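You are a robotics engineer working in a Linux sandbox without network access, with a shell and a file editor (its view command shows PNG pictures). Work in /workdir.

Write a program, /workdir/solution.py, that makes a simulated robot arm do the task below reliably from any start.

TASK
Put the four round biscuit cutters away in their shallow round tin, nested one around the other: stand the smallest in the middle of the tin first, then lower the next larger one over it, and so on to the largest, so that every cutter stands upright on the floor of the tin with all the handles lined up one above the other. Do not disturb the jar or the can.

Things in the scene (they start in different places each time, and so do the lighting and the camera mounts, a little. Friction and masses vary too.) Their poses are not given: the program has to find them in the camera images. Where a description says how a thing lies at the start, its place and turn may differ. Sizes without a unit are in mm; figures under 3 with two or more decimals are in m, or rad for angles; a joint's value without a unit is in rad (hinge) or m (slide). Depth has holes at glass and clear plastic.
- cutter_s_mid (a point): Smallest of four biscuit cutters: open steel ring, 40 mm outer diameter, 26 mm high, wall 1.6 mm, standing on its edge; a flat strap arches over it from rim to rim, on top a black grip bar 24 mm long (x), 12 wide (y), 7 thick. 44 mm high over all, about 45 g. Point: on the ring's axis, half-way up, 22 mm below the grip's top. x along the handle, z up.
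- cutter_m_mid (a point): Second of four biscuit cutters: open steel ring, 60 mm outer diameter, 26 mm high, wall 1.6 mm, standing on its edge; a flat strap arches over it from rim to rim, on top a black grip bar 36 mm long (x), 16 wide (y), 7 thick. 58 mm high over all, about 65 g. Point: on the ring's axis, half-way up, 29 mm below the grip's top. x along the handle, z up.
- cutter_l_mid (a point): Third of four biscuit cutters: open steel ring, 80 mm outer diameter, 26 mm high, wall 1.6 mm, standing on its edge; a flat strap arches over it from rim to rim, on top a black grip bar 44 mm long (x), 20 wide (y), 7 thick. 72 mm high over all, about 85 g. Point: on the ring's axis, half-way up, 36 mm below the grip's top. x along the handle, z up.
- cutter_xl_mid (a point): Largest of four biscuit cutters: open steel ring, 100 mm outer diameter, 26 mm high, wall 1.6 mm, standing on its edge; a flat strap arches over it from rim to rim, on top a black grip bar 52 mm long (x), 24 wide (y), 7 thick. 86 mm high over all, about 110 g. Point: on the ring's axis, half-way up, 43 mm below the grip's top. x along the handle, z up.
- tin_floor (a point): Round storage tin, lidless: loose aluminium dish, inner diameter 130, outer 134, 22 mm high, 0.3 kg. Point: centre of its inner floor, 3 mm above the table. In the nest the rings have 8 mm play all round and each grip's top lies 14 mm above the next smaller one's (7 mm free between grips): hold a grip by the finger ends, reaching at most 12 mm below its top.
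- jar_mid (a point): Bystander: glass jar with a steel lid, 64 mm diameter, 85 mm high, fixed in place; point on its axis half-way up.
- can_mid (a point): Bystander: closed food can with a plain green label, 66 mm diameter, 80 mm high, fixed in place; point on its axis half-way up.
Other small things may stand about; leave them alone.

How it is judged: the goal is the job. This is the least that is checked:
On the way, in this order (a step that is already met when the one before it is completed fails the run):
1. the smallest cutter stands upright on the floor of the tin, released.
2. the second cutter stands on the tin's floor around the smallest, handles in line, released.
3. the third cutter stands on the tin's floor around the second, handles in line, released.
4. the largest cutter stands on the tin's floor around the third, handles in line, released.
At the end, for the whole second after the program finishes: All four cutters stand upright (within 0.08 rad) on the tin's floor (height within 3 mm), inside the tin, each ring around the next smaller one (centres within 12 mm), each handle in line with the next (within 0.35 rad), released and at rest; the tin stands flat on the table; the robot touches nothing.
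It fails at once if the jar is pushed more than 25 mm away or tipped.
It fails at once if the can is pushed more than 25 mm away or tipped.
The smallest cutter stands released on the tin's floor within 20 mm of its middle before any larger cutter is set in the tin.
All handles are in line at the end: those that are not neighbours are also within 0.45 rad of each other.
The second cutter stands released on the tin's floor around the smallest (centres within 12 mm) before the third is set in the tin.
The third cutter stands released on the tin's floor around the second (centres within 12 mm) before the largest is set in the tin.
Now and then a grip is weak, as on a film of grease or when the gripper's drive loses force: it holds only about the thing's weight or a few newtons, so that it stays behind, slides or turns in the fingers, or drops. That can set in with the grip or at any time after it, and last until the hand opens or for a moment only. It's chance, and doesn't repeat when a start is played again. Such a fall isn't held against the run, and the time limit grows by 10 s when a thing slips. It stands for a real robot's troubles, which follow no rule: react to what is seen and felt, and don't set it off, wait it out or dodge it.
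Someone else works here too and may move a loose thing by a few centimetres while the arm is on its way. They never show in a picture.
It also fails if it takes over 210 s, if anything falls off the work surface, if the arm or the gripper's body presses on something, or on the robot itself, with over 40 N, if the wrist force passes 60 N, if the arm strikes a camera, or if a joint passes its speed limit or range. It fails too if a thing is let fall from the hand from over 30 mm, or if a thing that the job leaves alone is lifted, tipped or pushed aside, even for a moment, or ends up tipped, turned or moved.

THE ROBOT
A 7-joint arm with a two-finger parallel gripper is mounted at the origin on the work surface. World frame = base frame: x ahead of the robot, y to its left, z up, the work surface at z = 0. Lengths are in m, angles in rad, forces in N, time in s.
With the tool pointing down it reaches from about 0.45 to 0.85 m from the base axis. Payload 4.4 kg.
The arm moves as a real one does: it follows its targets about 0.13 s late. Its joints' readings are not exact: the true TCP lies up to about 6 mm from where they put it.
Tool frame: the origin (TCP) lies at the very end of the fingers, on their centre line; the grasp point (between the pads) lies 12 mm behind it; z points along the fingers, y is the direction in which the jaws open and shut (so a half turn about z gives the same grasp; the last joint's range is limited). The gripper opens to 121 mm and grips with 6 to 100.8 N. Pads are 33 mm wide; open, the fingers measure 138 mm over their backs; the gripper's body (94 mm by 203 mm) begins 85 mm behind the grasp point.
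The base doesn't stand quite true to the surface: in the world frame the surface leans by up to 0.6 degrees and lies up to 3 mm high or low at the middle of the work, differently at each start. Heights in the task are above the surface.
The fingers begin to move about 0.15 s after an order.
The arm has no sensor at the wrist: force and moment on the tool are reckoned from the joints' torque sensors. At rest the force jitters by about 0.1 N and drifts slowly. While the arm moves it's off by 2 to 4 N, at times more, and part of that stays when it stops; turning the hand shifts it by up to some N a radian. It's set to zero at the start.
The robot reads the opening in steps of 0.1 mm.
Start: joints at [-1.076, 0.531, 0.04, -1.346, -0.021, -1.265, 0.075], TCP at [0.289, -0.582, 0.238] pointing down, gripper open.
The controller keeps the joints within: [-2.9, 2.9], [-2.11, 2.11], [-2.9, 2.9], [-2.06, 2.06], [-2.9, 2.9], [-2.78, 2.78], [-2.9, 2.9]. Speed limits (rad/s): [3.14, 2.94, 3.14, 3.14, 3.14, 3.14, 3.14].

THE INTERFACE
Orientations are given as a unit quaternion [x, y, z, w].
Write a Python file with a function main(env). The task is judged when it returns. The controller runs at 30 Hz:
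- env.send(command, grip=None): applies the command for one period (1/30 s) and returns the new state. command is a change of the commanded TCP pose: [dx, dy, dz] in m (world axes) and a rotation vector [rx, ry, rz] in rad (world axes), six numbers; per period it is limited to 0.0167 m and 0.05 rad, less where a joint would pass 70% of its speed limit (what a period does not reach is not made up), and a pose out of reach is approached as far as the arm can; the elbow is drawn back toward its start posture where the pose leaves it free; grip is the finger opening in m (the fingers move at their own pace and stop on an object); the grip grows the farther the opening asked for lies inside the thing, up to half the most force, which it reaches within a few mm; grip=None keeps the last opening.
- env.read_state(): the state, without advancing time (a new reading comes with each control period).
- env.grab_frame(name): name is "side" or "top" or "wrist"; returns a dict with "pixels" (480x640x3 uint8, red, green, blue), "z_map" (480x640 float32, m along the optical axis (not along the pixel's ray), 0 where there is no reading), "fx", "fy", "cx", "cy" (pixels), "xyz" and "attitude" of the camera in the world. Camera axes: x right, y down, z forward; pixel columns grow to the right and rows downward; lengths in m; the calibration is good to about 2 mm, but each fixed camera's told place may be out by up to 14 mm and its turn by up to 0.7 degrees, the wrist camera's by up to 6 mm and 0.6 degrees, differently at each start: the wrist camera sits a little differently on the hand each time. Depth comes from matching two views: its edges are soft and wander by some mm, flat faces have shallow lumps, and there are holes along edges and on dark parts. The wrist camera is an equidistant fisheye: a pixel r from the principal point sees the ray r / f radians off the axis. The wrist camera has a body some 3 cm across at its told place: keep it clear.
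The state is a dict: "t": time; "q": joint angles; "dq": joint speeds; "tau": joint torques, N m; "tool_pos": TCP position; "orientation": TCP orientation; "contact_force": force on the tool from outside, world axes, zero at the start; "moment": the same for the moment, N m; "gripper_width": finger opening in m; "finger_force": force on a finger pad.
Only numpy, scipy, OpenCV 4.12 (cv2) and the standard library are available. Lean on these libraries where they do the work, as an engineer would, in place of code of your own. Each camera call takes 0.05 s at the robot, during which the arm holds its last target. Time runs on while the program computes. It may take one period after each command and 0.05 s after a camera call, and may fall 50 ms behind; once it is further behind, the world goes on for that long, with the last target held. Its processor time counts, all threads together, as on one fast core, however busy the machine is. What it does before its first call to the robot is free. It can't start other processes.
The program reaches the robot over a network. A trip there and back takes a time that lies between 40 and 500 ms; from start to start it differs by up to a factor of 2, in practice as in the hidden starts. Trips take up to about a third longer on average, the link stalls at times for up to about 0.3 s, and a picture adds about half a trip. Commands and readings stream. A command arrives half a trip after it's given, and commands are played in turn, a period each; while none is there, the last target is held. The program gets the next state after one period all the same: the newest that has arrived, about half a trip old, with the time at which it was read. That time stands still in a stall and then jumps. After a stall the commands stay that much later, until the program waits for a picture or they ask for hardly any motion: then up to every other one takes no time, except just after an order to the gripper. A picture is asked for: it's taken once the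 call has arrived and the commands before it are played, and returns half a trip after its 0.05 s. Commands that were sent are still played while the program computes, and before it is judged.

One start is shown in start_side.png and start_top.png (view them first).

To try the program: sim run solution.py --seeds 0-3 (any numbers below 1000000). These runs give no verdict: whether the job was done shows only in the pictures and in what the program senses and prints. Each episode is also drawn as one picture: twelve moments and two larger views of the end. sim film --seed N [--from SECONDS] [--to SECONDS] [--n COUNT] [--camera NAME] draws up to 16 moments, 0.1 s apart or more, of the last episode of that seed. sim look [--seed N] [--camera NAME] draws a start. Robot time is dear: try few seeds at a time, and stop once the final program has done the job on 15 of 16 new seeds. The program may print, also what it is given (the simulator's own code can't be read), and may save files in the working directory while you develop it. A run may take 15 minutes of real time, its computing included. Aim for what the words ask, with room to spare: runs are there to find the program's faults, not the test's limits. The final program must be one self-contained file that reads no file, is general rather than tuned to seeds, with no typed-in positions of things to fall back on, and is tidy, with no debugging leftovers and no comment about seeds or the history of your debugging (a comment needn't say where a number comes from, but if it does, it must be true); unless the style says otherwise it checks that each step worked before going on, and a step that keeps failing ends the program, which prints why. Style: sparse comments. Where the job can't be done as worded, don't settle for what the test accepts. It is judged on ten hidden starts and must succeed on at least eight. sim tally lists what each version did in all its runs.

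View /workdir/start_side.png

View /workdir/start_top.png

```bash
cd /workdir; ls -la; sim --help; sim run --help; sim look --help; sim film --help; nproc; python3 -c "import matplotlib; print(matplotlib.__version__)"; python3 --version
```

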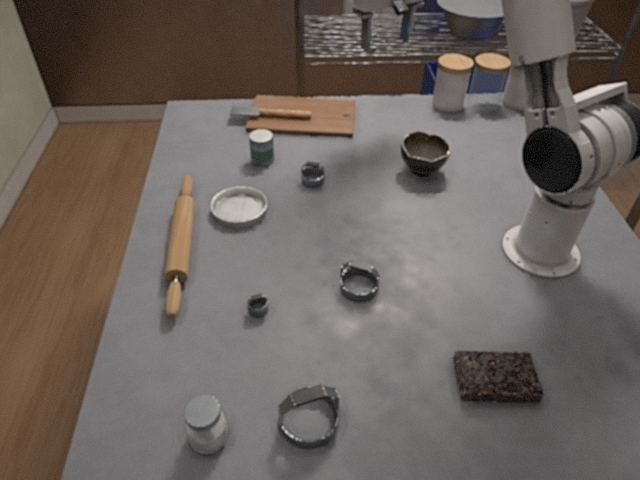

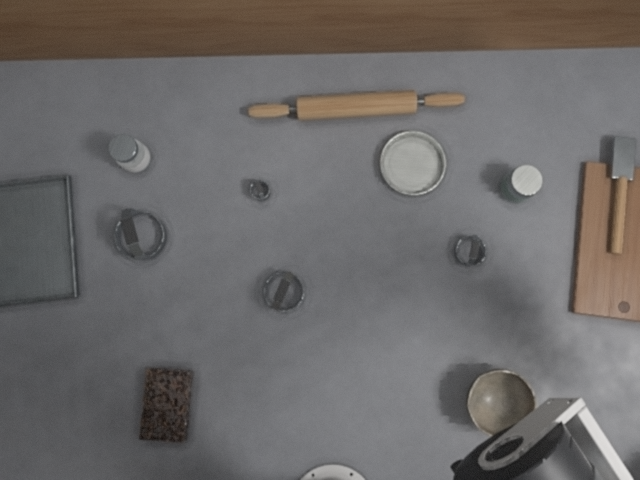

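```text
total 760
drwxr-xr-x  3 agent agent   4096 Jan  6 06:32 .
drwxr-xr-x 23 root  root    4096 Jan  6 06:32 ..
drwxr-xr-x  2 agent agent   4096 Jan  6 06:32 pics
-rw-r--r--  1 agent agent 416720 Jan  1  1970 start_side.png
-rw-r--r--  1 agent agent 345397 Jan  1  1970 start_top.png
usage: sim [-h] {run,look,film,tally} ...

positional arguments:
  {run,look,film,tally}

options:
  -h, --help            show this help message and exit
usage: sim run [-h] [--seeds SEEDS] [--film] program

positional arguments:
  program

options:
  -h, --help     show this help message and exit
  --seeds SEEDS
  --film
usage: sim look [-h] [--seed SEED] [--camera CAMERA]

options:
  -h, --help       show this help message and exit
  --seed SEED
  --camera CAMERA
usage: sim film [-h] [--seed SEED] [--from START] [--to STOP] [--n N]
                [--camera CAMERA]

options:
  -h, --help       show this help message and exit
  --seed SEED
  --from START
  --to STOP
  --n N
  --camera CAMERA
4
Python 3.13.15
Traceback (most recent call last):
  File "<string>", line 1, in <module>
    import matplotlib; print(matplotlib.__version__)
    ^^^^^^^^^^^^^^^^^
ModuleNotFoundError: No module named 'matplotlib'
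```

```bash
cd /workdir; for s in 1 2 3 4 5 6; do sim look --seed $s --camera top; done; sim look --seed 1 --camera wrist; ls pics
```

```text
picture: /workdir/pics/look_1.png
picture: /workdir/pics/look_2.png
picture: /workdir/pics/look_3.png
picture: /workdir/pics/look_4.png
picture: /workdir/pics/look_5.png
picture: /workdir/pics/look_6.png
picture: /workdir/pics/look_7.png
look_1.png
look_2.png
look_3.png
look_4.png
look_5.png
look_6.png
look_7.png
```

```bash
cd /workdir; python3 -c "
import cv2,numpy as np
I=[cv2.imread(f'pics/look_{i}.png') for i in range(1,8)]
print([i.shape for i in I])
cv2.imwrite('m.png',np.vstack([np.hstack(I[0:3]),np.hstack(I[3:6])]))"
```

View /workdir/m.png

View /workdir/pics/look_7.png

```text
[(480, 640, 3), (480, 640, 3), (480, 640, 3), (480, 640, 3), (480, 640, 3), (480, 640, 3), (480, 640, 3)]
```

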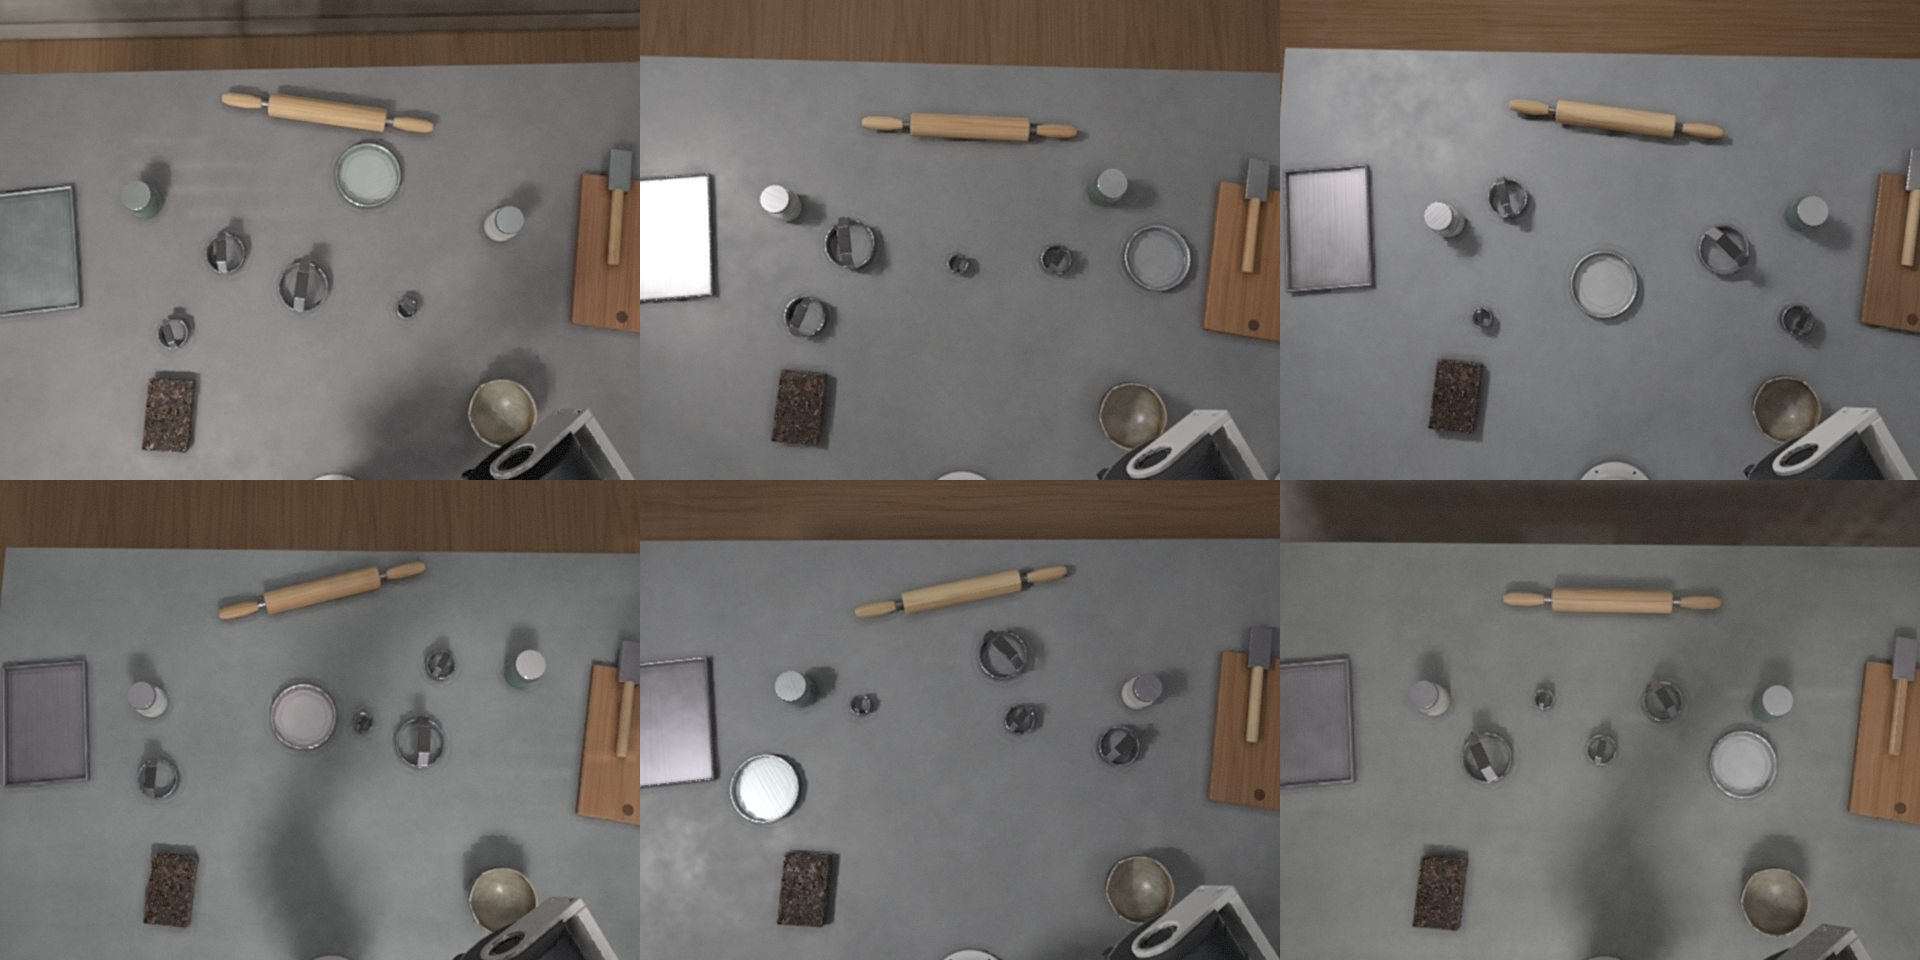

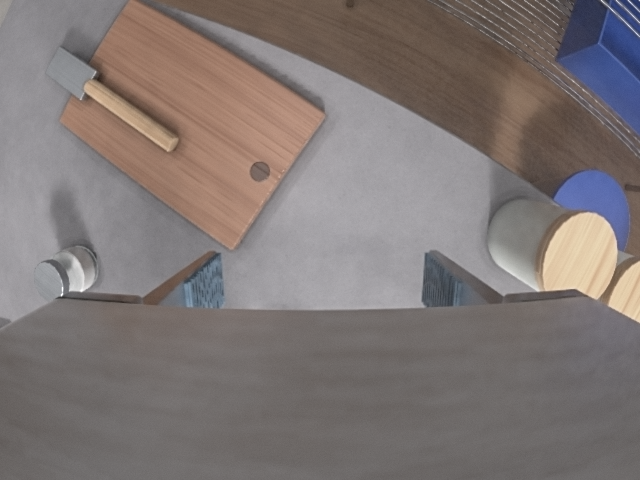

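```bash
cd /workdir; mkdir -p d; cat > dump.py <<'E'
import numpy as np, pickle, time, os
def main(env):
    s=env.read_state(); print(s)
    F={}
    for n in ('top','side','wrist'):
        F[n]=env.grab_frame(n); print(n,{k:v for k,v in F[n].items() if k not in('pixels','z_map')}, env.read_state()['t'])
    F['s']=s
    pickle.dump(F,open(f'd/start_{time.time_ns()}.pkl','wb'))
E
sim run dump.py --seeds 0-3; ls d pics
```

```text
seed 0: ran (2.1 s)
  peaks (forces smoothed over 0.04 s; joint_speed as a share of its limit): {'wrist_N': 0.03, 'joint_speed': 0.0}
  printed:
    {'t': 0.0, 'q': array([-1.07570143,  0.53120667,  0.04037603, -1.34648632, -0.0212734 ,
           -1.26502703,  0.07541021]), 'dq': array([-0.00334017, -0.00135494, -0.00269705,  0.00058699,  0.00204358,
            0.00396415,  0.00038564]), 'tau': array([-1.51038023e-01, -4.95945478e+01, -2.11114697e+00,  1.68167063e+01,
           -1.02988260e+00,  2.22224770e-02,  4.40954490e-03]), 'tool_pos': array([ 0.28896401, -0.58185786,  0.23820841]), 'orientation': array([ 8.49933162e-01, -5.26890395e-01, -2.74207614e-04, -2.36893415e-04]), 'contact_force': array([0., 0., 0.]), 'moment': array([-0.00216594, -0.00140101, -0.00325792]), 'finger_force': 0.0, 'gripper_width': 0.121075}
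    top {'fx': 577.8265998189091, 'fy': 577.8265998189091, 'cx': 330.59663741762193, 'cy': 248.3389733105704, 'xyz': array([ 0.40211012, -0.0131321 ,  1.19702836]), 'attitude': array([-0.70113286,  0.71050259, -0.04118718,  0.04361652])} 0.2
    side {'fx': 533.1188733947198, 'fy': 533.1188733947198, 'cx': 318.00855930542474, 'cy': 242.0151528086791, 'xyz': array([0.58092414, 0.82808383, 0.82972412]), 'attitude': array([ 0.01165153,  0.9165766 , -0.3993222 , -0.01712756])} 0.4667
    wrist {'fx': 371.64829954431775, 'fy': 371.64829954431775, 'cx': 323.4318639707052, 'cy': 235.77594455767186, 'xyz': array([ 0.32054261, -0.63908693,  0.44924638]), 'attitude': array([-0.22724423,  0.96853977,  0.09874735, -0.02323211])} 0.7333
seed 1: ran (2.37 s, 0.07 s of it while the program computed)
  peaks (forces smoothed over 0.04 s; joint_speed as a share of its limit): {'wrist_N': 0.03, 'joint_speed': 0.0}
  printed:
    {'t': 0.0, 'q': array([-1.07570809,  0.53121273,  0.04036079, -1.34649217, -0.02127799,
           -1.26500748,  0.07539717]), 'dq': array([-0.00286884, -0.00031559,  0.00339494,  0.00266716,  0.00203128,
            0.0019541 ,  0.00140076]), 'tau': array([ 3.24916940e-01, -4.96504936e+01, -1.92063876e+00,  1.68076335e+01,
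           -9.84547664e-01,  1.88516208e-02,  4.52130195e-03]), 'tool_pos': array([ 0.28895245, -0.58186723,  0.23820327]), 'orientation': array([ 8.49931775e-01, -5.26892636e-01, -2.73674261e-04, -2.29972805e-04]), 'contact_force': array([0., 0., 0.]), 'moment': array([ 0.00321494, -0.00735564,  0.00217624]), 'finger_force': 0.0, 'gripper_width': 0.121075}
    top {'fx': 577.8265998189091, 'fy': 577.8265998189091, 'cx': 330.59663741762193, 'cy': 248.3389733105704, 'xyz': array([0.38452236, 0.00778611, 1.21019825]), 'attitude': array([-0.69859055,  0.71292166, -0.04067064,  0.04538552])} 0.3083
    side {'fx': 533.1188733947198, 'fy': 533.1188733947198, 'cx': 318.00855930542474, 'cy': 242.0151528086791, 'xyz': array([0.58750649, 0.84664568, 0.83676174]), 'attitude': array([ 0.03380302,  0.91530154, -0.40116442, -0.01214718])} 0.6417
    wrist {'fx': 371.64829954431775, 'fy': 371.64829954431775, 'cx': 323.4318639707052, 'cy': 235.77594455767186, 'xyz': array([ 0.32053019, -0.63909357,  0.44924387]), 'attitude': array([-0.22723608,  0.96854186,  0.09874486, -0.02323546])} 0.975
seed 2: ran (2.4 s)
  peaks (forces smoothed over 0.04 s; joint_speed as a share of its limit): {'wrist_N': 0.03, 'joint_speed': 0.0}
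  printed:
    {'t': 0.0, 'q': array([-1.07568262,  0.53121294,  0.04037257, -1.34648667, -0.02127689,
           -1.26500447,  0.07540161]), 'dq': array([ 0.00202516,  0.0010185 ,  0.00189622, -0.00257458,  0.0017457 ,
            0.00103362,  0.00040882]), 'tau': array([-2.62883441e-01, -4.95815319e+01, -2.16125283e+00,  1.68186486e+01,
           -1.03838030e+00,  2.32056224e-02, -7.54410187e-04]), 'tool_pos': array([ 0.28897608, -0.58186066,  0.23820454]), 'orientation': array([ 8.49939876e-01, -5.26879570e-01, -2.68282846e-04, -2.31096930e-04]), 'contact_force': array([0., 0., 0.]), 'moment': array([ 0.00080967,  0.00422411, -0.00230061]), 'finger_force': 0.0, 'gripper_width': 0.121075}
    top {'fx': 577.8265998189091, 'fy': 577.8265998189091, 'cx': 330.59663741762193, 'cy': 248.3389733105704, 'xyz': array([0.3907949 , 0.0117677 , 1.22261389]), 'attitude': array([ 0.71061748, -0.70050111,  0.05203968, -0.04016046])} 0.2667
    side {'fx': 533.1188733947198, 'fy': 533.1188733947198, 'cx': 318.00855930542474, 'cy': 242.0151528086791, 'xyz': array([0.57754265, 0.84905515, 0.86639025]), 'attitude': array([ 0.0116685 ,  0.91920145, -0.3936023 , -0.00312536])} 0.625
    wrist {'fx': 371.64829954431775, 'fy': 371.64829954431775, 'cx': 323.4318639707052, 'cy': 235.77594455767186, 'xyz': array([ 0.32054447, -0.63909147,  0.44923999]), 'attitude': array([-0.22724639,  0.96853929,  0.0987474 , -0.02323098])} 1.0
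seed 3: ran (2.14 s)
  peaks (forces smoothed over 0.04 s; joint_speed as a share of its limit): {'wrist_N': 0.03, 'joint_speed': 0.0}
  printed:
    {'t': 0.0, 'q': array([-1.07568361,  0.53188628,  0.04036926, -1.34648451, -0.02125703,
           -1.26500635,  0.07540367]), 'dq': array([ 0.00034387,  0.00184931, -0.00076881, -0.00081856, -0.00020553,
           -0.00314217, -0.00016751]), 'tau': array([-4.45057639e-01, -4.64066537e+01, -2.28774925e+00,  1.67381848e+01,
           -1.05629113e+00, -7.99670392e-03,  5.16212767e-03]), 'tool_pos': array([ 0.28896412, -0.58182899,  0.23776741]), 'orientation': array([ 8.49936573e-01, -5.26884568e-01, -5.56248233e-04, -4.06204104e-04]), 'contact_force': array([0., 0., 0.]), 'moment': array([-0.00213969, -0.00297455, -0.0045486 ]), 'finger_force': 0.0, 'gripper_width': 0.121075}
    top {'fx': 577.8265998189091, 'fy': 577.8265998189091, 'cx': 330.59663741762193, 'cy': 248.3389733105704, 'xyz': array([3.92929059e-01, 4.38484440e-04, 1.21894234e+00]), 'attitude': array([ 0.71432803, -0.69783301,  0.03450148, -0.0396762 ])} 0.2083
    side {'fx': 533.1188733947198, 'fy': 533.1188733947198, 'cx': 318.00855930542474, 'cy': 242.0151528086791, 'xyz': array([0.55194028, 0.8618324 , 0.82732982]), 'attitude': array([ 0.01934423,  0.90840832, -0.41759487, -0.00588712])} 0.4833
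    wrist {'fx': 371.64829954431775, 'fy': 371.64829954431775, 'cx': 323.4318639707052, 'cy': 235.77594455767186, 'xyz': array([ 0.32060454, -0.63918398,  0.44875648]), 'attitude': array([-0.22724124,  0.9685053 ,  0.09907196, -0.02331651])} 0.7667
4 run
d:
start_1799217267879976836.pkl
start_1799217271974869383.pkl
start_1799217272065563499.pkl
start_1799217272280146965.pkl

pics:
look_1.png
look_2.png
look_3.png
look_4.png
look_5.png
look_6.png
look_7.png
```

```bash
cd /workdir; cat > v.py <<'E'
import numpy as np, pickle, glob, cv2
from scipy.spatial.transform import Rotation as R
def cloud(f,fish=False):
    v,u=np.mgrid[0:480,0:640]
    x=(u-f['cx'])/f['fx'];y=(v-f['cy'])/f['fy']
    if fish:
        r=np.hypot(x,y)+1e-9;k=np.tan(r)/r;x=x*k;y=y*k
    z=f['z_map']
    P=np.stack([x*z,y*z,z],-1)@R.from_quat(f['attitude']).as_matrix().T+f['xyz']
    P[z<=0]=np.nan
    return P
def hv(P,lo=-.01,hi=.1):
    h=np.nan_to_num((P[...,2]-lo)/(hi-lo))
    im=cv2.applyColorMap((np.clip(h,0,1)*255).astype(np.uint8),cv2.COLORMAP_TURBO);im[np.isnan(P[...,2])]=0
    return im
if __name__=='__main__':
    fs=sorted(glob.glob('d/start*'))
    rows=[]
    for p in fs[:2]:
        F=pickle.load(open(p,'rb'))
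        rows.append(np.hstack([hv(cloud(F[n],n=='wrist')) for n in('top','side','wrist')]))
        rows.append(np.hstack([F[n]['pixels'][...,::-1] for n in('top','side','wrist')]))
        Rt=R.from_quat(F['s']['orientation'])
        print(Rt.inv().apply(F['wrist']['xyz']-F['s']['tool_pos']),(Rt.inv()*R.from_quat(F['wrist']['attitude'])).as_matrix(),Rt.as_matrix())
    cv2.imwrite('m.png',np.vstack(rows))
E
python3 v.py
```

View /workdir/m.png

```text
[ 0.06514996 -0.00285165 -0.21108646] [[-4.75689784e-06 -9.79561706e-01 -2.01143888e-01]
 [ 9.99999972e-01 -5.18835085e-05  2.29021130e-04]
 [-2.34776379e-04 -2.01143881e-01  9.79561680e-01]] [[ 4.44768151e-01 -8.95645712e-01 -2.22866946e-04]
 [-8.95645461e-01 -4.44768195e-01  6.79316295e-04]
 [-7.07550857e-04 -1.02528484e-04 -9.99999744e-01]]
[ 0.06515259 -0.00284972 -0.21107846] [[ 3.83749037e-06 -9.79559412e-01 -2.01155059e-01]
 [ 9.99999971e-01 -4.49609252e-05  2.38022290e-04]
 [-2.42201092e-04 -2.01155054e-01  9.79559383e-01]] [[ 4.44784686e-01 -8.95637379e-01 -5.17506087e-04]
 [-8.95636476e-01 -4.44784975e-01  1.27665267e-03]
 [-1.37359678e-03 -1.04338228e-04 -9.99999051e-01]]
```

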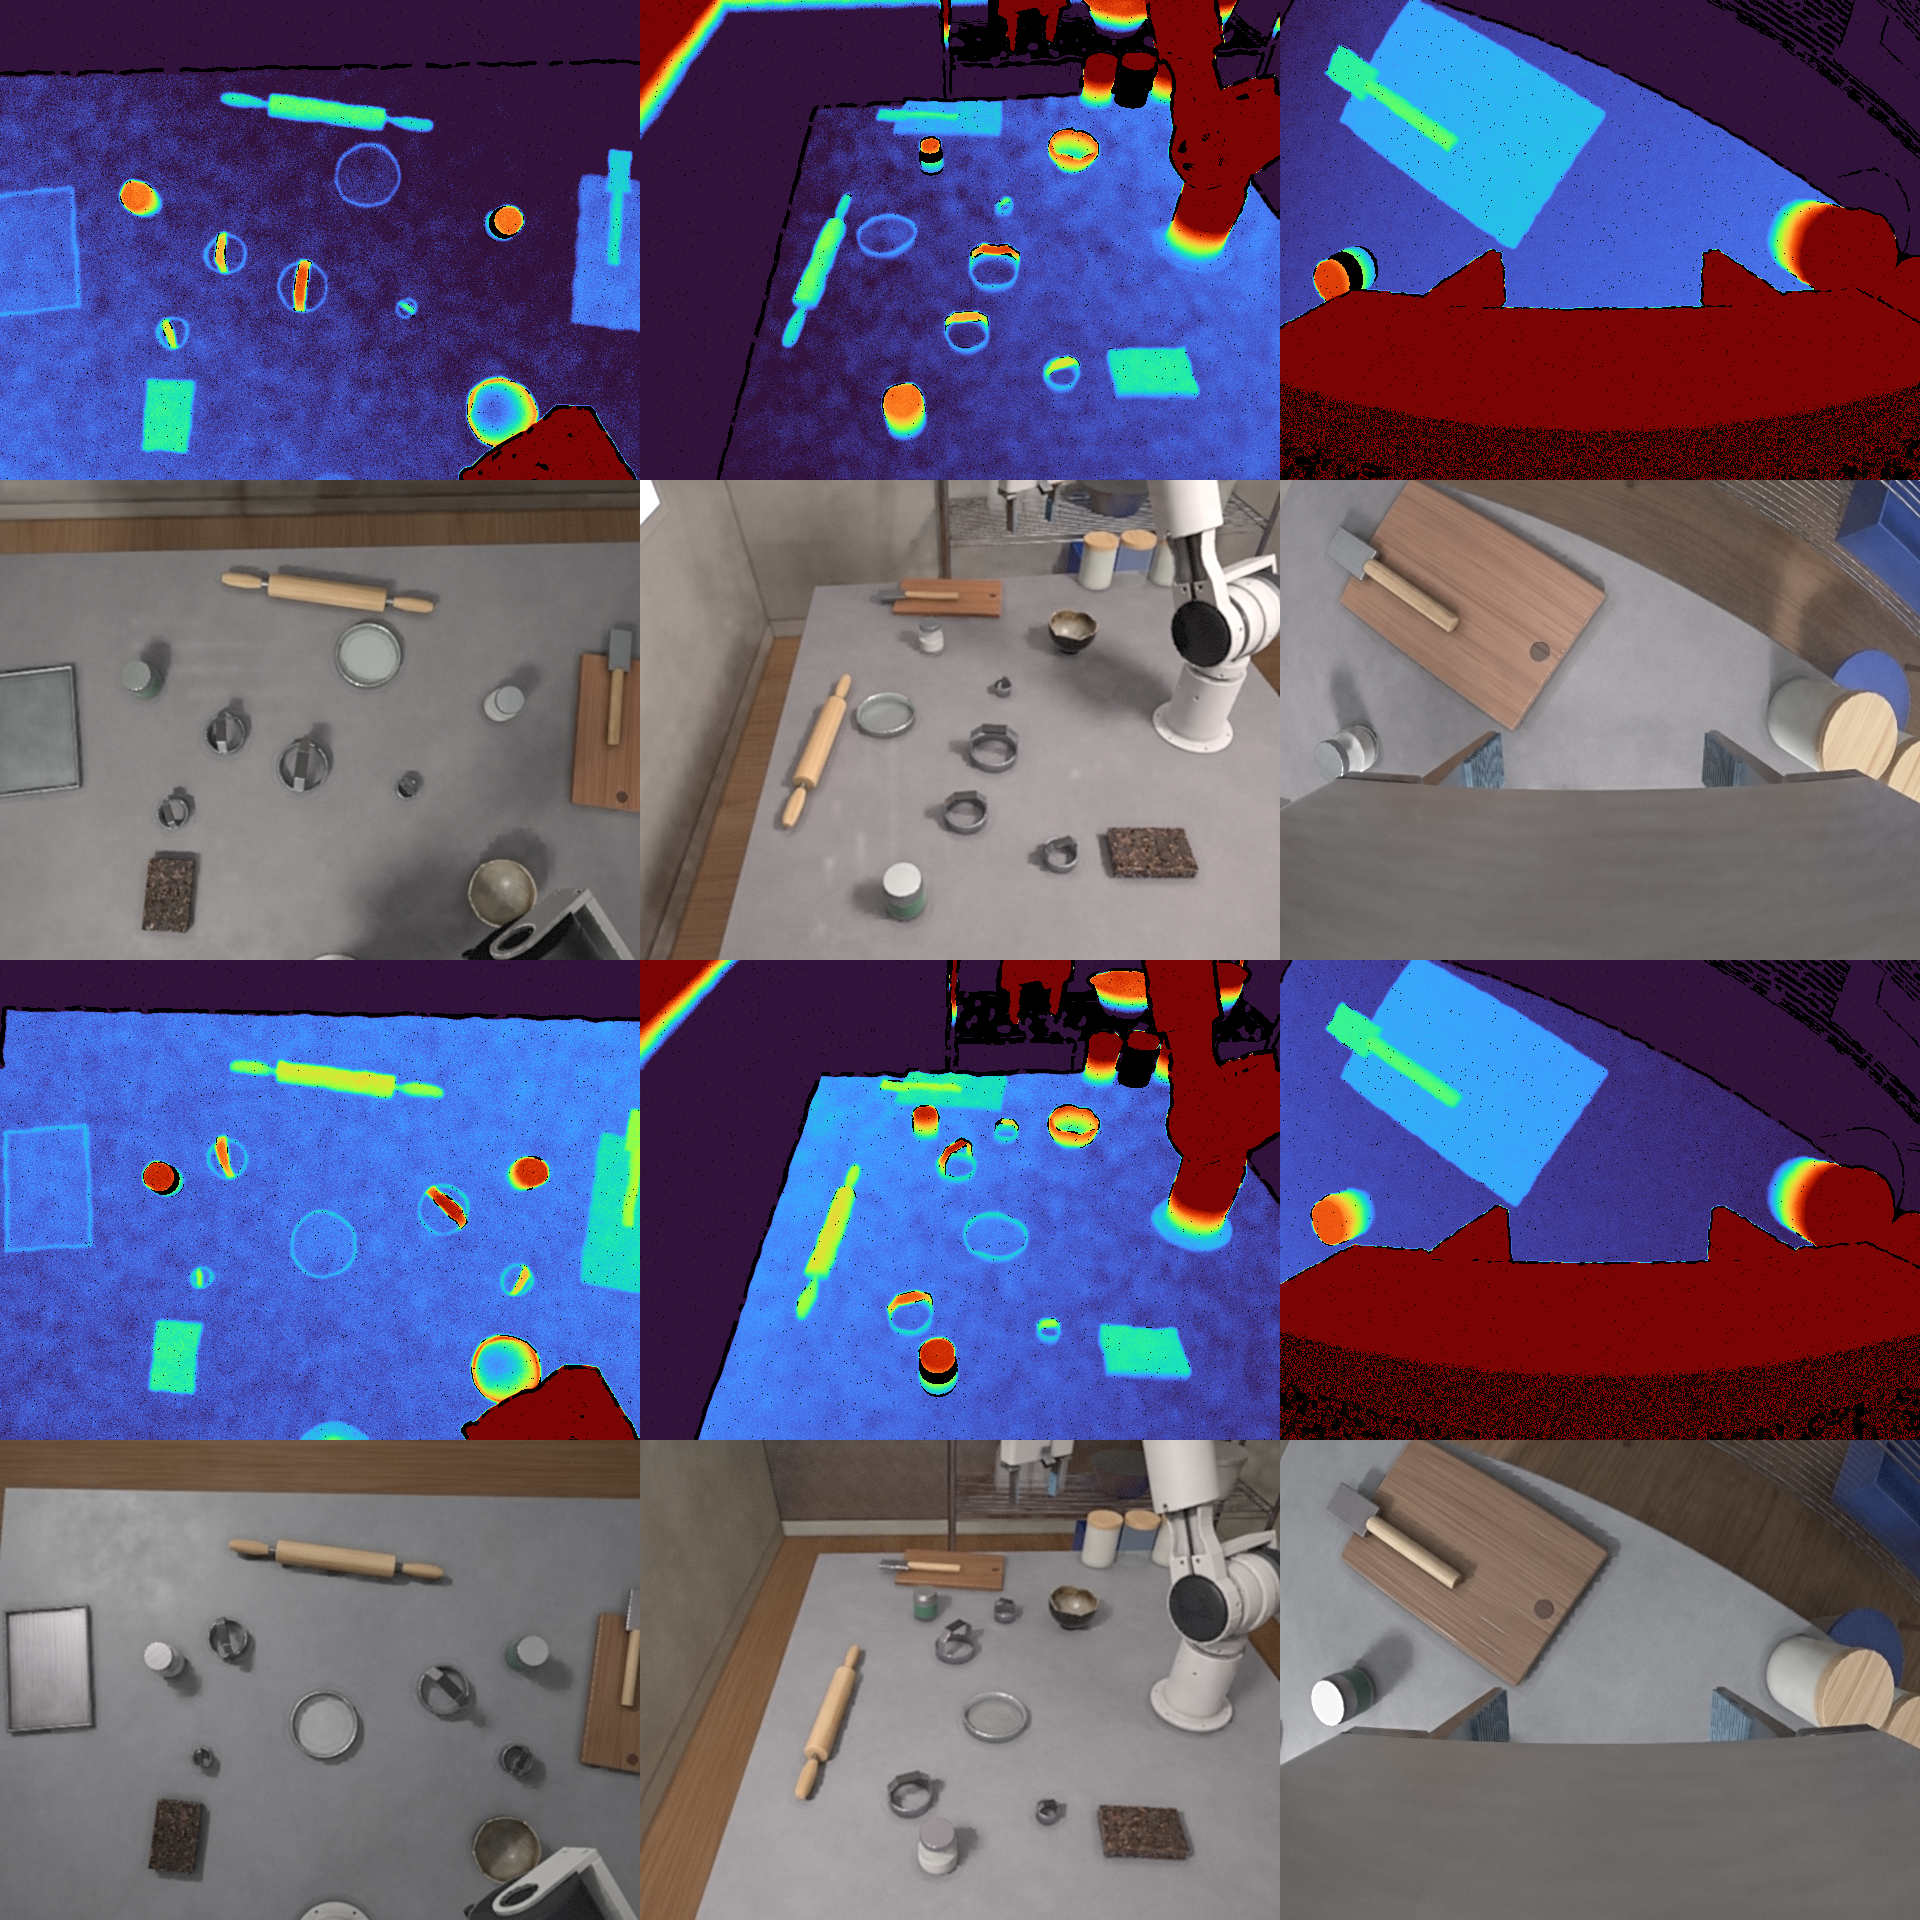

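```bash
cd /workdir; cat > t1.py <<'E'
from v import *
from scipy import ndimage as ndi
rows=[]
for p in sorted(glob.glob('d/start*')):
    F=pickle.load(open(p,'rb'))
    P=cloud(F['top']).reshape(-1,3);P=P[np.isfinite(P[:,2])]
    Q=P[(P[:,0]>.25)&(P[:,0]<.85)&(abs(P[:,1])<.5)&(abs(P[:,2])<.04)][::10]
    A=np.c_[Q[:,:2],np.ones(len(Q))];k=np.ones(len(Q),bool)
    for t in(.01,.006,.004,.004):
        c=np.linalg.lstsq(A[k],Q[k,2],rcond=None)[0];k=abs(A@c-Q[:,2])<t
    print(c,np.std((A@c-Q[:,2])[k]))
    h=P[:,2]-P[:,:2]@c[:2]-c[2]
    i=((.95-P[:,0])/.0025).astype(int);j=((.6-P[:,1])/.0025).astype(int)
    k=(i>=0)&(i<300)&(j>=0)&(j<480)
    H=np.full((300,480),-1.);np.maximum.at(H,(i[k],j[k]),h[k])
    H[H==-1]=np.nan
    rows.append(cv2.resize(hv(np.dstack([H]*3),-.005,.09),None,fx=2,fy=2,interpolation=0))
cv2.imwrite('m.png',np.vstack([np.hstack(rows[:2]),np.hstack(rows[2:])]))
E
python3 t1.py
```

View /workdir/m.png

```text
[-0.01200395  0.00984689 -0.00082232] 0.0020136767991658176
[ 0.00692667 -0.00482986  0.00107915] 0.0019872224971849237
[-0.0030593   0.00786636  0.00693147] 0.0019558912895860877
[0.00655578 0.00918211 0.00590646] 0.0019884677744737367
```

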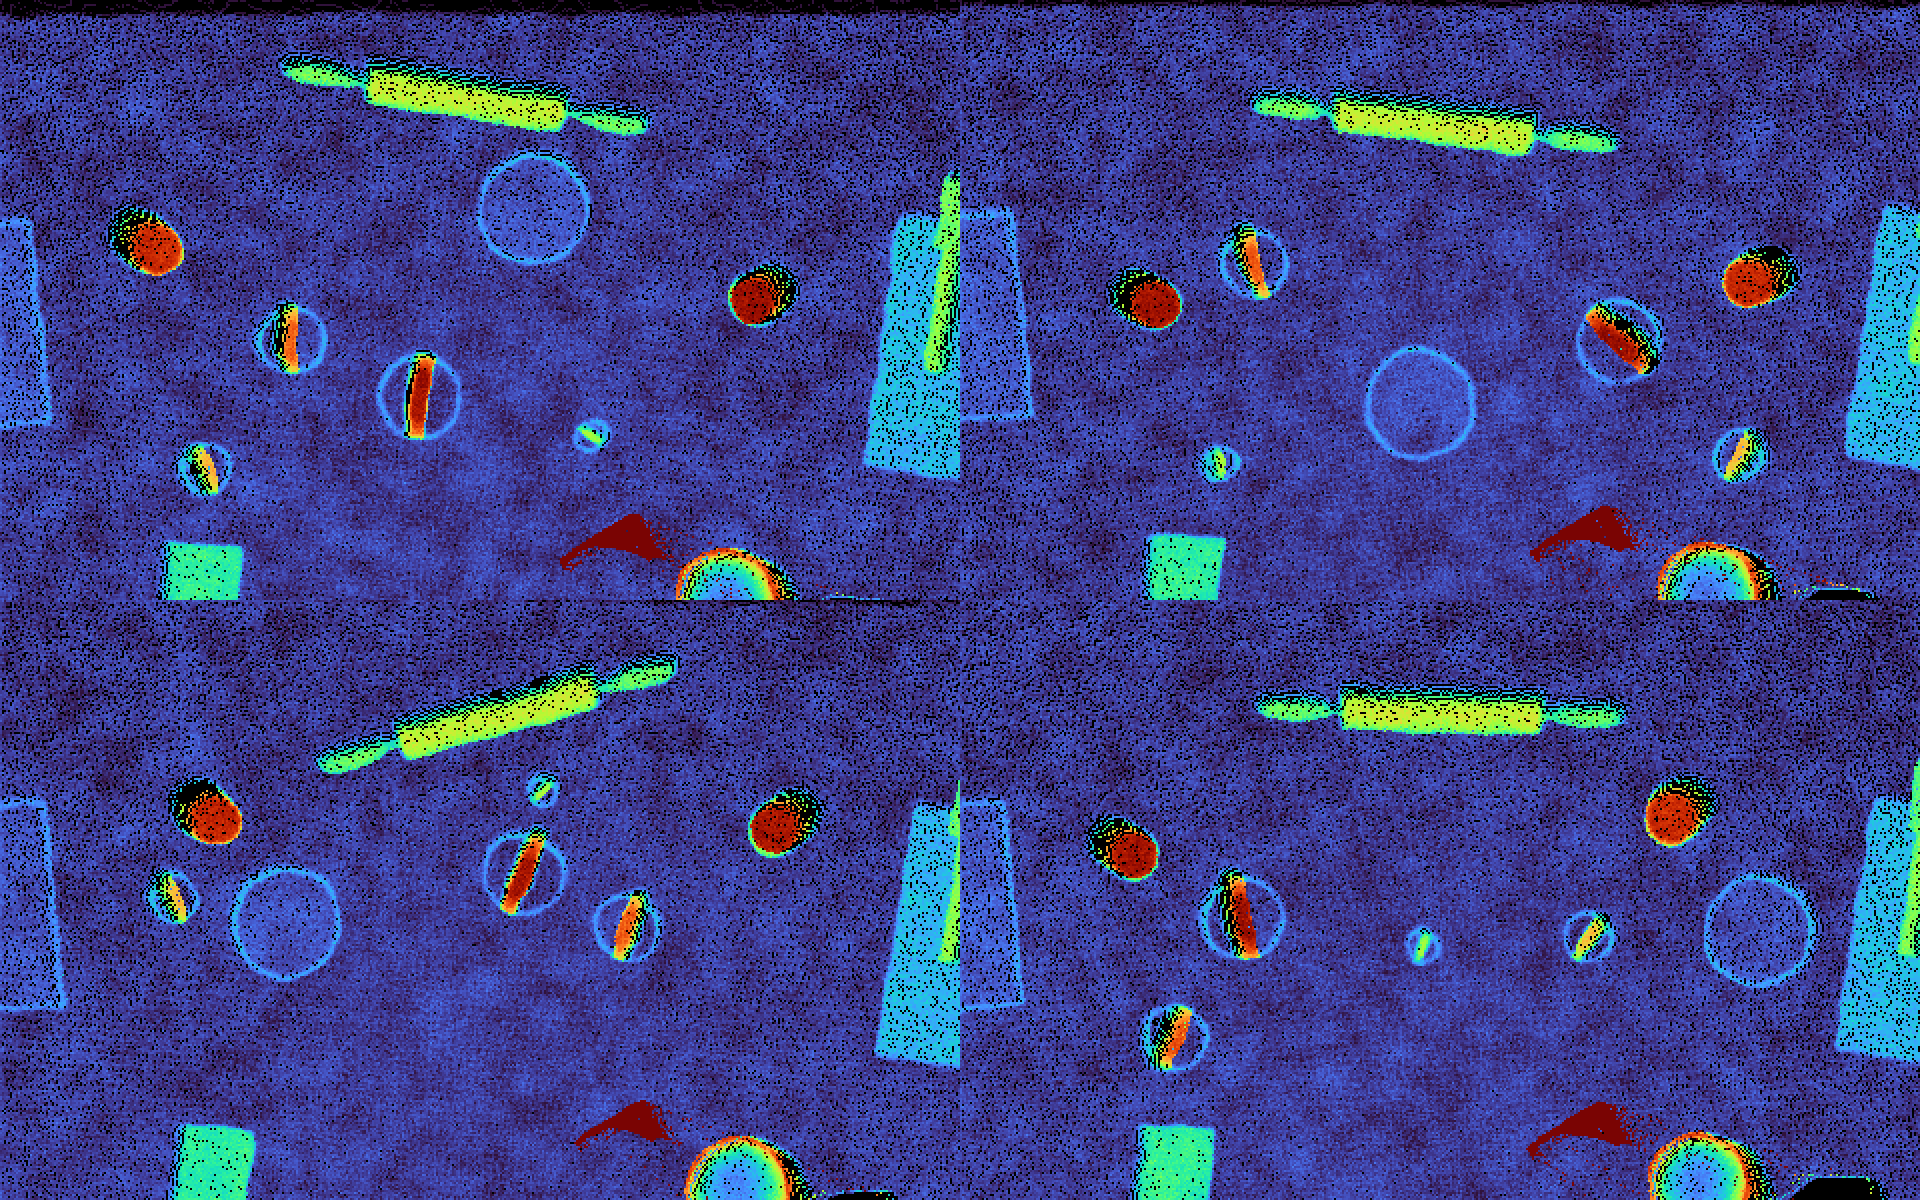

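```bash
cd /workdir; cat > exp1.py <<'E'
import numpy as np, pickle, time, cv2
from scipy.spatial.transform import Rotation as R
CUT=[(.02,.044,.024,.012),(.03,.058,.036,.016),(.04,.072,.044,.020),(.05,.086,.052,.024)]
def cloud(f,fish=False):
    v,u=np.mgrid[0:480,0:640]
    x=(u-f['cx'])/f['fx'];y=(v-f['cy'])/f['fy']
    z=f['z_map']
    P=np.stack([x*z,y*z,z],-1)@R.from_quat(f['attitude']).as_matrix().T+f['xyz']
    return P[z>0]
def detect(f):
    P=cloud(f)
    Q=P[(P[:,0]>.25)&(P[:,0]<.85)&(abs(P[:,1])<.5)&(abs(P[:,2])<.04)][::10]
    A=np.c_[Q[:,:2],np.ones(len(Q))];k=np.ones(len(Q),bool)
    for t in(.01,.006,.004,.004):
        c=np.linalg.lstsq(A[k],Q[k,2],rcond=None)[0];k=abs(A@c-Q[:,2])<t
    h=P[:,2]-P[:,:2]@c[:2]-c[2]
    C=.003
    i=((P[:,0]-.2)/C).astype(int);j=((P[:,1]+.6)/C).astype(int)
    k=(i>=0)&(i<250)&(j>=0)&(j<400)&(h<.15)
    H=np.zeros((250,400),np.float32);np.maximum.at(H,(i[k],j[k]),h[k])
    H=cv2.GaussianBlur(H,(0,0),.8)
    out=[]
    for r,hh,L,W in CUT+[(.067,0,0,0)]:
        n=int((r+.012)/C);x,y=np.mgrid[-n:n+1,-n:n+1]*C;best=[]
        for a in (np.arange(12)*np.pi/12 if hh else [0]):
            u=x*np.cos(a)+y*np.sin(a);w=-x*np.sin(a)+y*np.cos(a)
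            T=.013*(abs(np.hypot(x,y)-r)<.003)
            if hh:T=np.where((abs(u)<r)&(abs(w)<W/2),hh-np.maximum(abs(u)-L/2,0),T)
            T=cv2.GaussianBlur(T.astype(np.float32),(0,0),.8)
            S=cv2.matchTemplate(H,T,cv2.TM_SQDIFF)/(T**2).sum()
            m,_,l,_=cv2.minMaxLoc(S);best.append((m,(l[1]+n+.5)*C+.2,(l[0]+n+.5)*C-.6,a))
        out.append(min(best))
    return out
def down(yaw): return R.from_euler('z',yaw)*R.from_euler('x',np.pi)
def main(env):
    s=env.read_state();log=[];fr=[]
    cur=[s['tool_pos'].copy(),R.from_quat(s['orientation'])]
    def send(c,g=None):
        s=env.send(c,g);log.append((s,cur[0].copy(),cur[1].as_quat(),g));return s
    def go(p,yaw,v=.3,g=None):
        p=np.array(p);d=p-cur[0];rv=(down(yaw)*cur[1].inv()).as_rotvec()
        n=int(max(np.linalg.norm(d)/v,np.linalg.norm(rv)/1.,.3)*30*1.57)+1
        u=np.diff((1-np.cos(np.linspace(0,np.pi,n+1)))/2)
        for k in u:
            cur[0]=cur[0]+d*k;cur[1]=R.from_rotvec(rv*k)*cur[1];send(np.r_[d*k,rv*k],g)
        wait(20)
        print('err',np.round((env.read_state()['tool_pos']-p)*1e3,1),np.round(env.read_state()['contact_force'],1),np.round(env.read_state()['q'],2))
    def wait(n,g=None):
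        for _ in range(n):send(np.zeros(6),g)
    def snap(tag,c='wrist'):
        f=env.grab_frame(c);wait(1);fr.append((tag,f,env.read_state()))
    D=detect(env.grab_frame('top'));print(np.round(D,3))
    for w in (.121,.06,.03,0):
        wait(40,w);snap(f'fing{w}')
    wait(10,.07)
    for k in (0,1,2,3,4):
        _,x,y,a=D[k];az=np.arctan2(y,x);a=az+(a-az+np.pi/2)%np.pi-np.pi/2
        if k==4:a=az
        h=CUT[k][1] if k<4 else .04
        go([x,y,.16],a);snap(f'{k}hi')
        if k in(0,3):
            go([x,y,h+.03],a+1.2*(-1 if a>az else 1));snap(f'{k}rot');
        go([x,y,h+.03],a);snap(f'{k}lo')
        if k in(0,3):
            go([x,y,h-.009],a,.05);snap(f'{k}at')
            wait(40,CUT[k][3]-.004);snap(f'{k}grip')
            go([x,y,h+.05],a,.1);snap(f'{k}held');snap(f'{k}top','top')
            go([x,y,h-.008],a,.05);wait(30,.07)
        go([x,y,.16],a)
    pickle.dump((fr,log),open(f'd/exp1.pkl','wb'))
E
sim run exp1.py --seeds 1
```

```text
seed 1: ran (66.71 s, 0.34 s of it while the program computed)
  peaks (forces smoothed over 0.04 s; joint_speed as a share of its limit): {'wrist_N': 41.1, 'joint_speed': 0.34}
  printed:
    [[ 0.101  0.406 -0.139  1.047]
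     [ 0.124  0.364  0.34   0.262]
     [ 0.119  0.526  0.236  0.   ]
     [ 0.12   0.454  0.077  2.88 ]
     [ 0.762  0.46  -0.382  0.   ]]
    err [ 0.  -0.6  0.3] [ 0.3  4.4 -0.6] [-0.25  0.23  0.01 -2.04 -0.   -0.87 -1.29]
    err [ 0.2 -0.3  0.4] [1.7 4.3 0.4] [ 0.04  0.47 -0.37 -2.04  0.27 -0.67 -0.36]
    err [ 0.1 -0.4  0.3] [-0.8  6.5  0.8] [ 0.02  0.46 -0.34 -2.05  0.24 -0.67 -1.53]
    err [ 0.2 -0.3  0.4] [1.  4.4 0.1] [ 0.07  0.57 -0.43 -2.05  0.41 -0.6  -1.69]
    err [ 0.  -0.3  0.1] [-0.5  8.   0.4] [ 0.13  0.48 -0.5  -2.    0.34 -0.74 -1.62]
    err [ 0.3 -0.   0.3] [ 0.3  5.6 -1.3] [ 0.1   0.59 -0.48 -2.04  0.46 -0.62 -1.74]
    err [-0.3 -0.5 -0.2] [ 0.7  6.7 -2.2] [ 0.24  0.41 -0.63 -1.91  0.31 -0.91 -1.59]
    err [ 0.3 -0.5  0.5] [ 0.5  5.  -0.4] [ 1.27  0.54 -0.64 -1.74  0.38 -0.99  0.22]
    err [ 0.2 -0.   0.7] [ 0.2  4.2 -0.6] [ 1.15  0.57 -0.46 -1.84  0.34 -0.8   0.25]
    err [-0.4 -0.6 -0.3] [1.  4.5 1. ] [ 1.13  0.45 -0.42 -1.78  0.22 -0.95  0.36]
    err [-0.4  0.5  0.6] [1.8 2.  0.3] [ 0.68  0.54 -0.29 -1.6   0.17 -1.03  0.34]
    err [ 0.3 -0.2  0.6] [ 3.5  2.6 -0.6] [ 0.62  0.58 -0.19 -1.68  0.14 -0.89  0.37]
    err [ 0.3 -0.2 -0.2] [ 0.8  4.  -1.4] [ 0.59  0.5  -0.15 -1.63  0.08 -1.01  0.41]
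    err [0.3 0.  0.2] [0.4 3.9 1.2] [ 0.45  0.34 -0.26 -1.91  0.11 -0.9   0.4 ]
    err [-0.2 -0.6  0.1] [ 0.3  6.  -1. ] [ 0.28  0.35 -0.04 -2.01  0.02 -0.78 -0.71]
    err [ 0.1 -0.3  0.3] [ 1.2  2.5 -0.3] [ 0.51  0.43 -0.35 -1.94  0.2  -0.8   0.32]
    err [-0.  -0.4  0.1] [2.5 1.3 0.4] [ 0.49  0.49 -0.33 -1.98  0.24 -0.71  0.28]
    err [ 0.  -0.3  0.1] [ 1.5  4.1 -0.8] [ 0.53  0.41 -0.36 -1.92  0.19 -0.85  0.33]
    err [ 0.2 -0.3  0.4] [ 1.9  4.3 -0.6] [ 0.5   0.49 -0.33 -1.97  0.24 -0.71  0.28]
    err [-0.3 -0.5 -0.3] [ 2.8  2.8 -1.9] [ 0.54  0.38 -0.38 -1.89  0.17 -0.91  0.35]
    err [0.4 0.1 0.5] [1.1 2.6 1.4] [-0.46  0.57 -0.26 -1.54  0.16 -1.05 -0.07]
    err [ 0.4 -0.6  1. ] [ 2.7  1.6 -0.5] [-0.52  0.65 -0.17 -1.65  0.13 -0.85 -0.05]
    err [ 0.2 -0.4 -0.5] [ 2.6  3.  -0.1] [-0.55  0.54 -0.12 -1.57  0.07 -1.04  0.  ]
seed 1 drawn, picture: /workdir/pics/film_5_1.png
1 run
```

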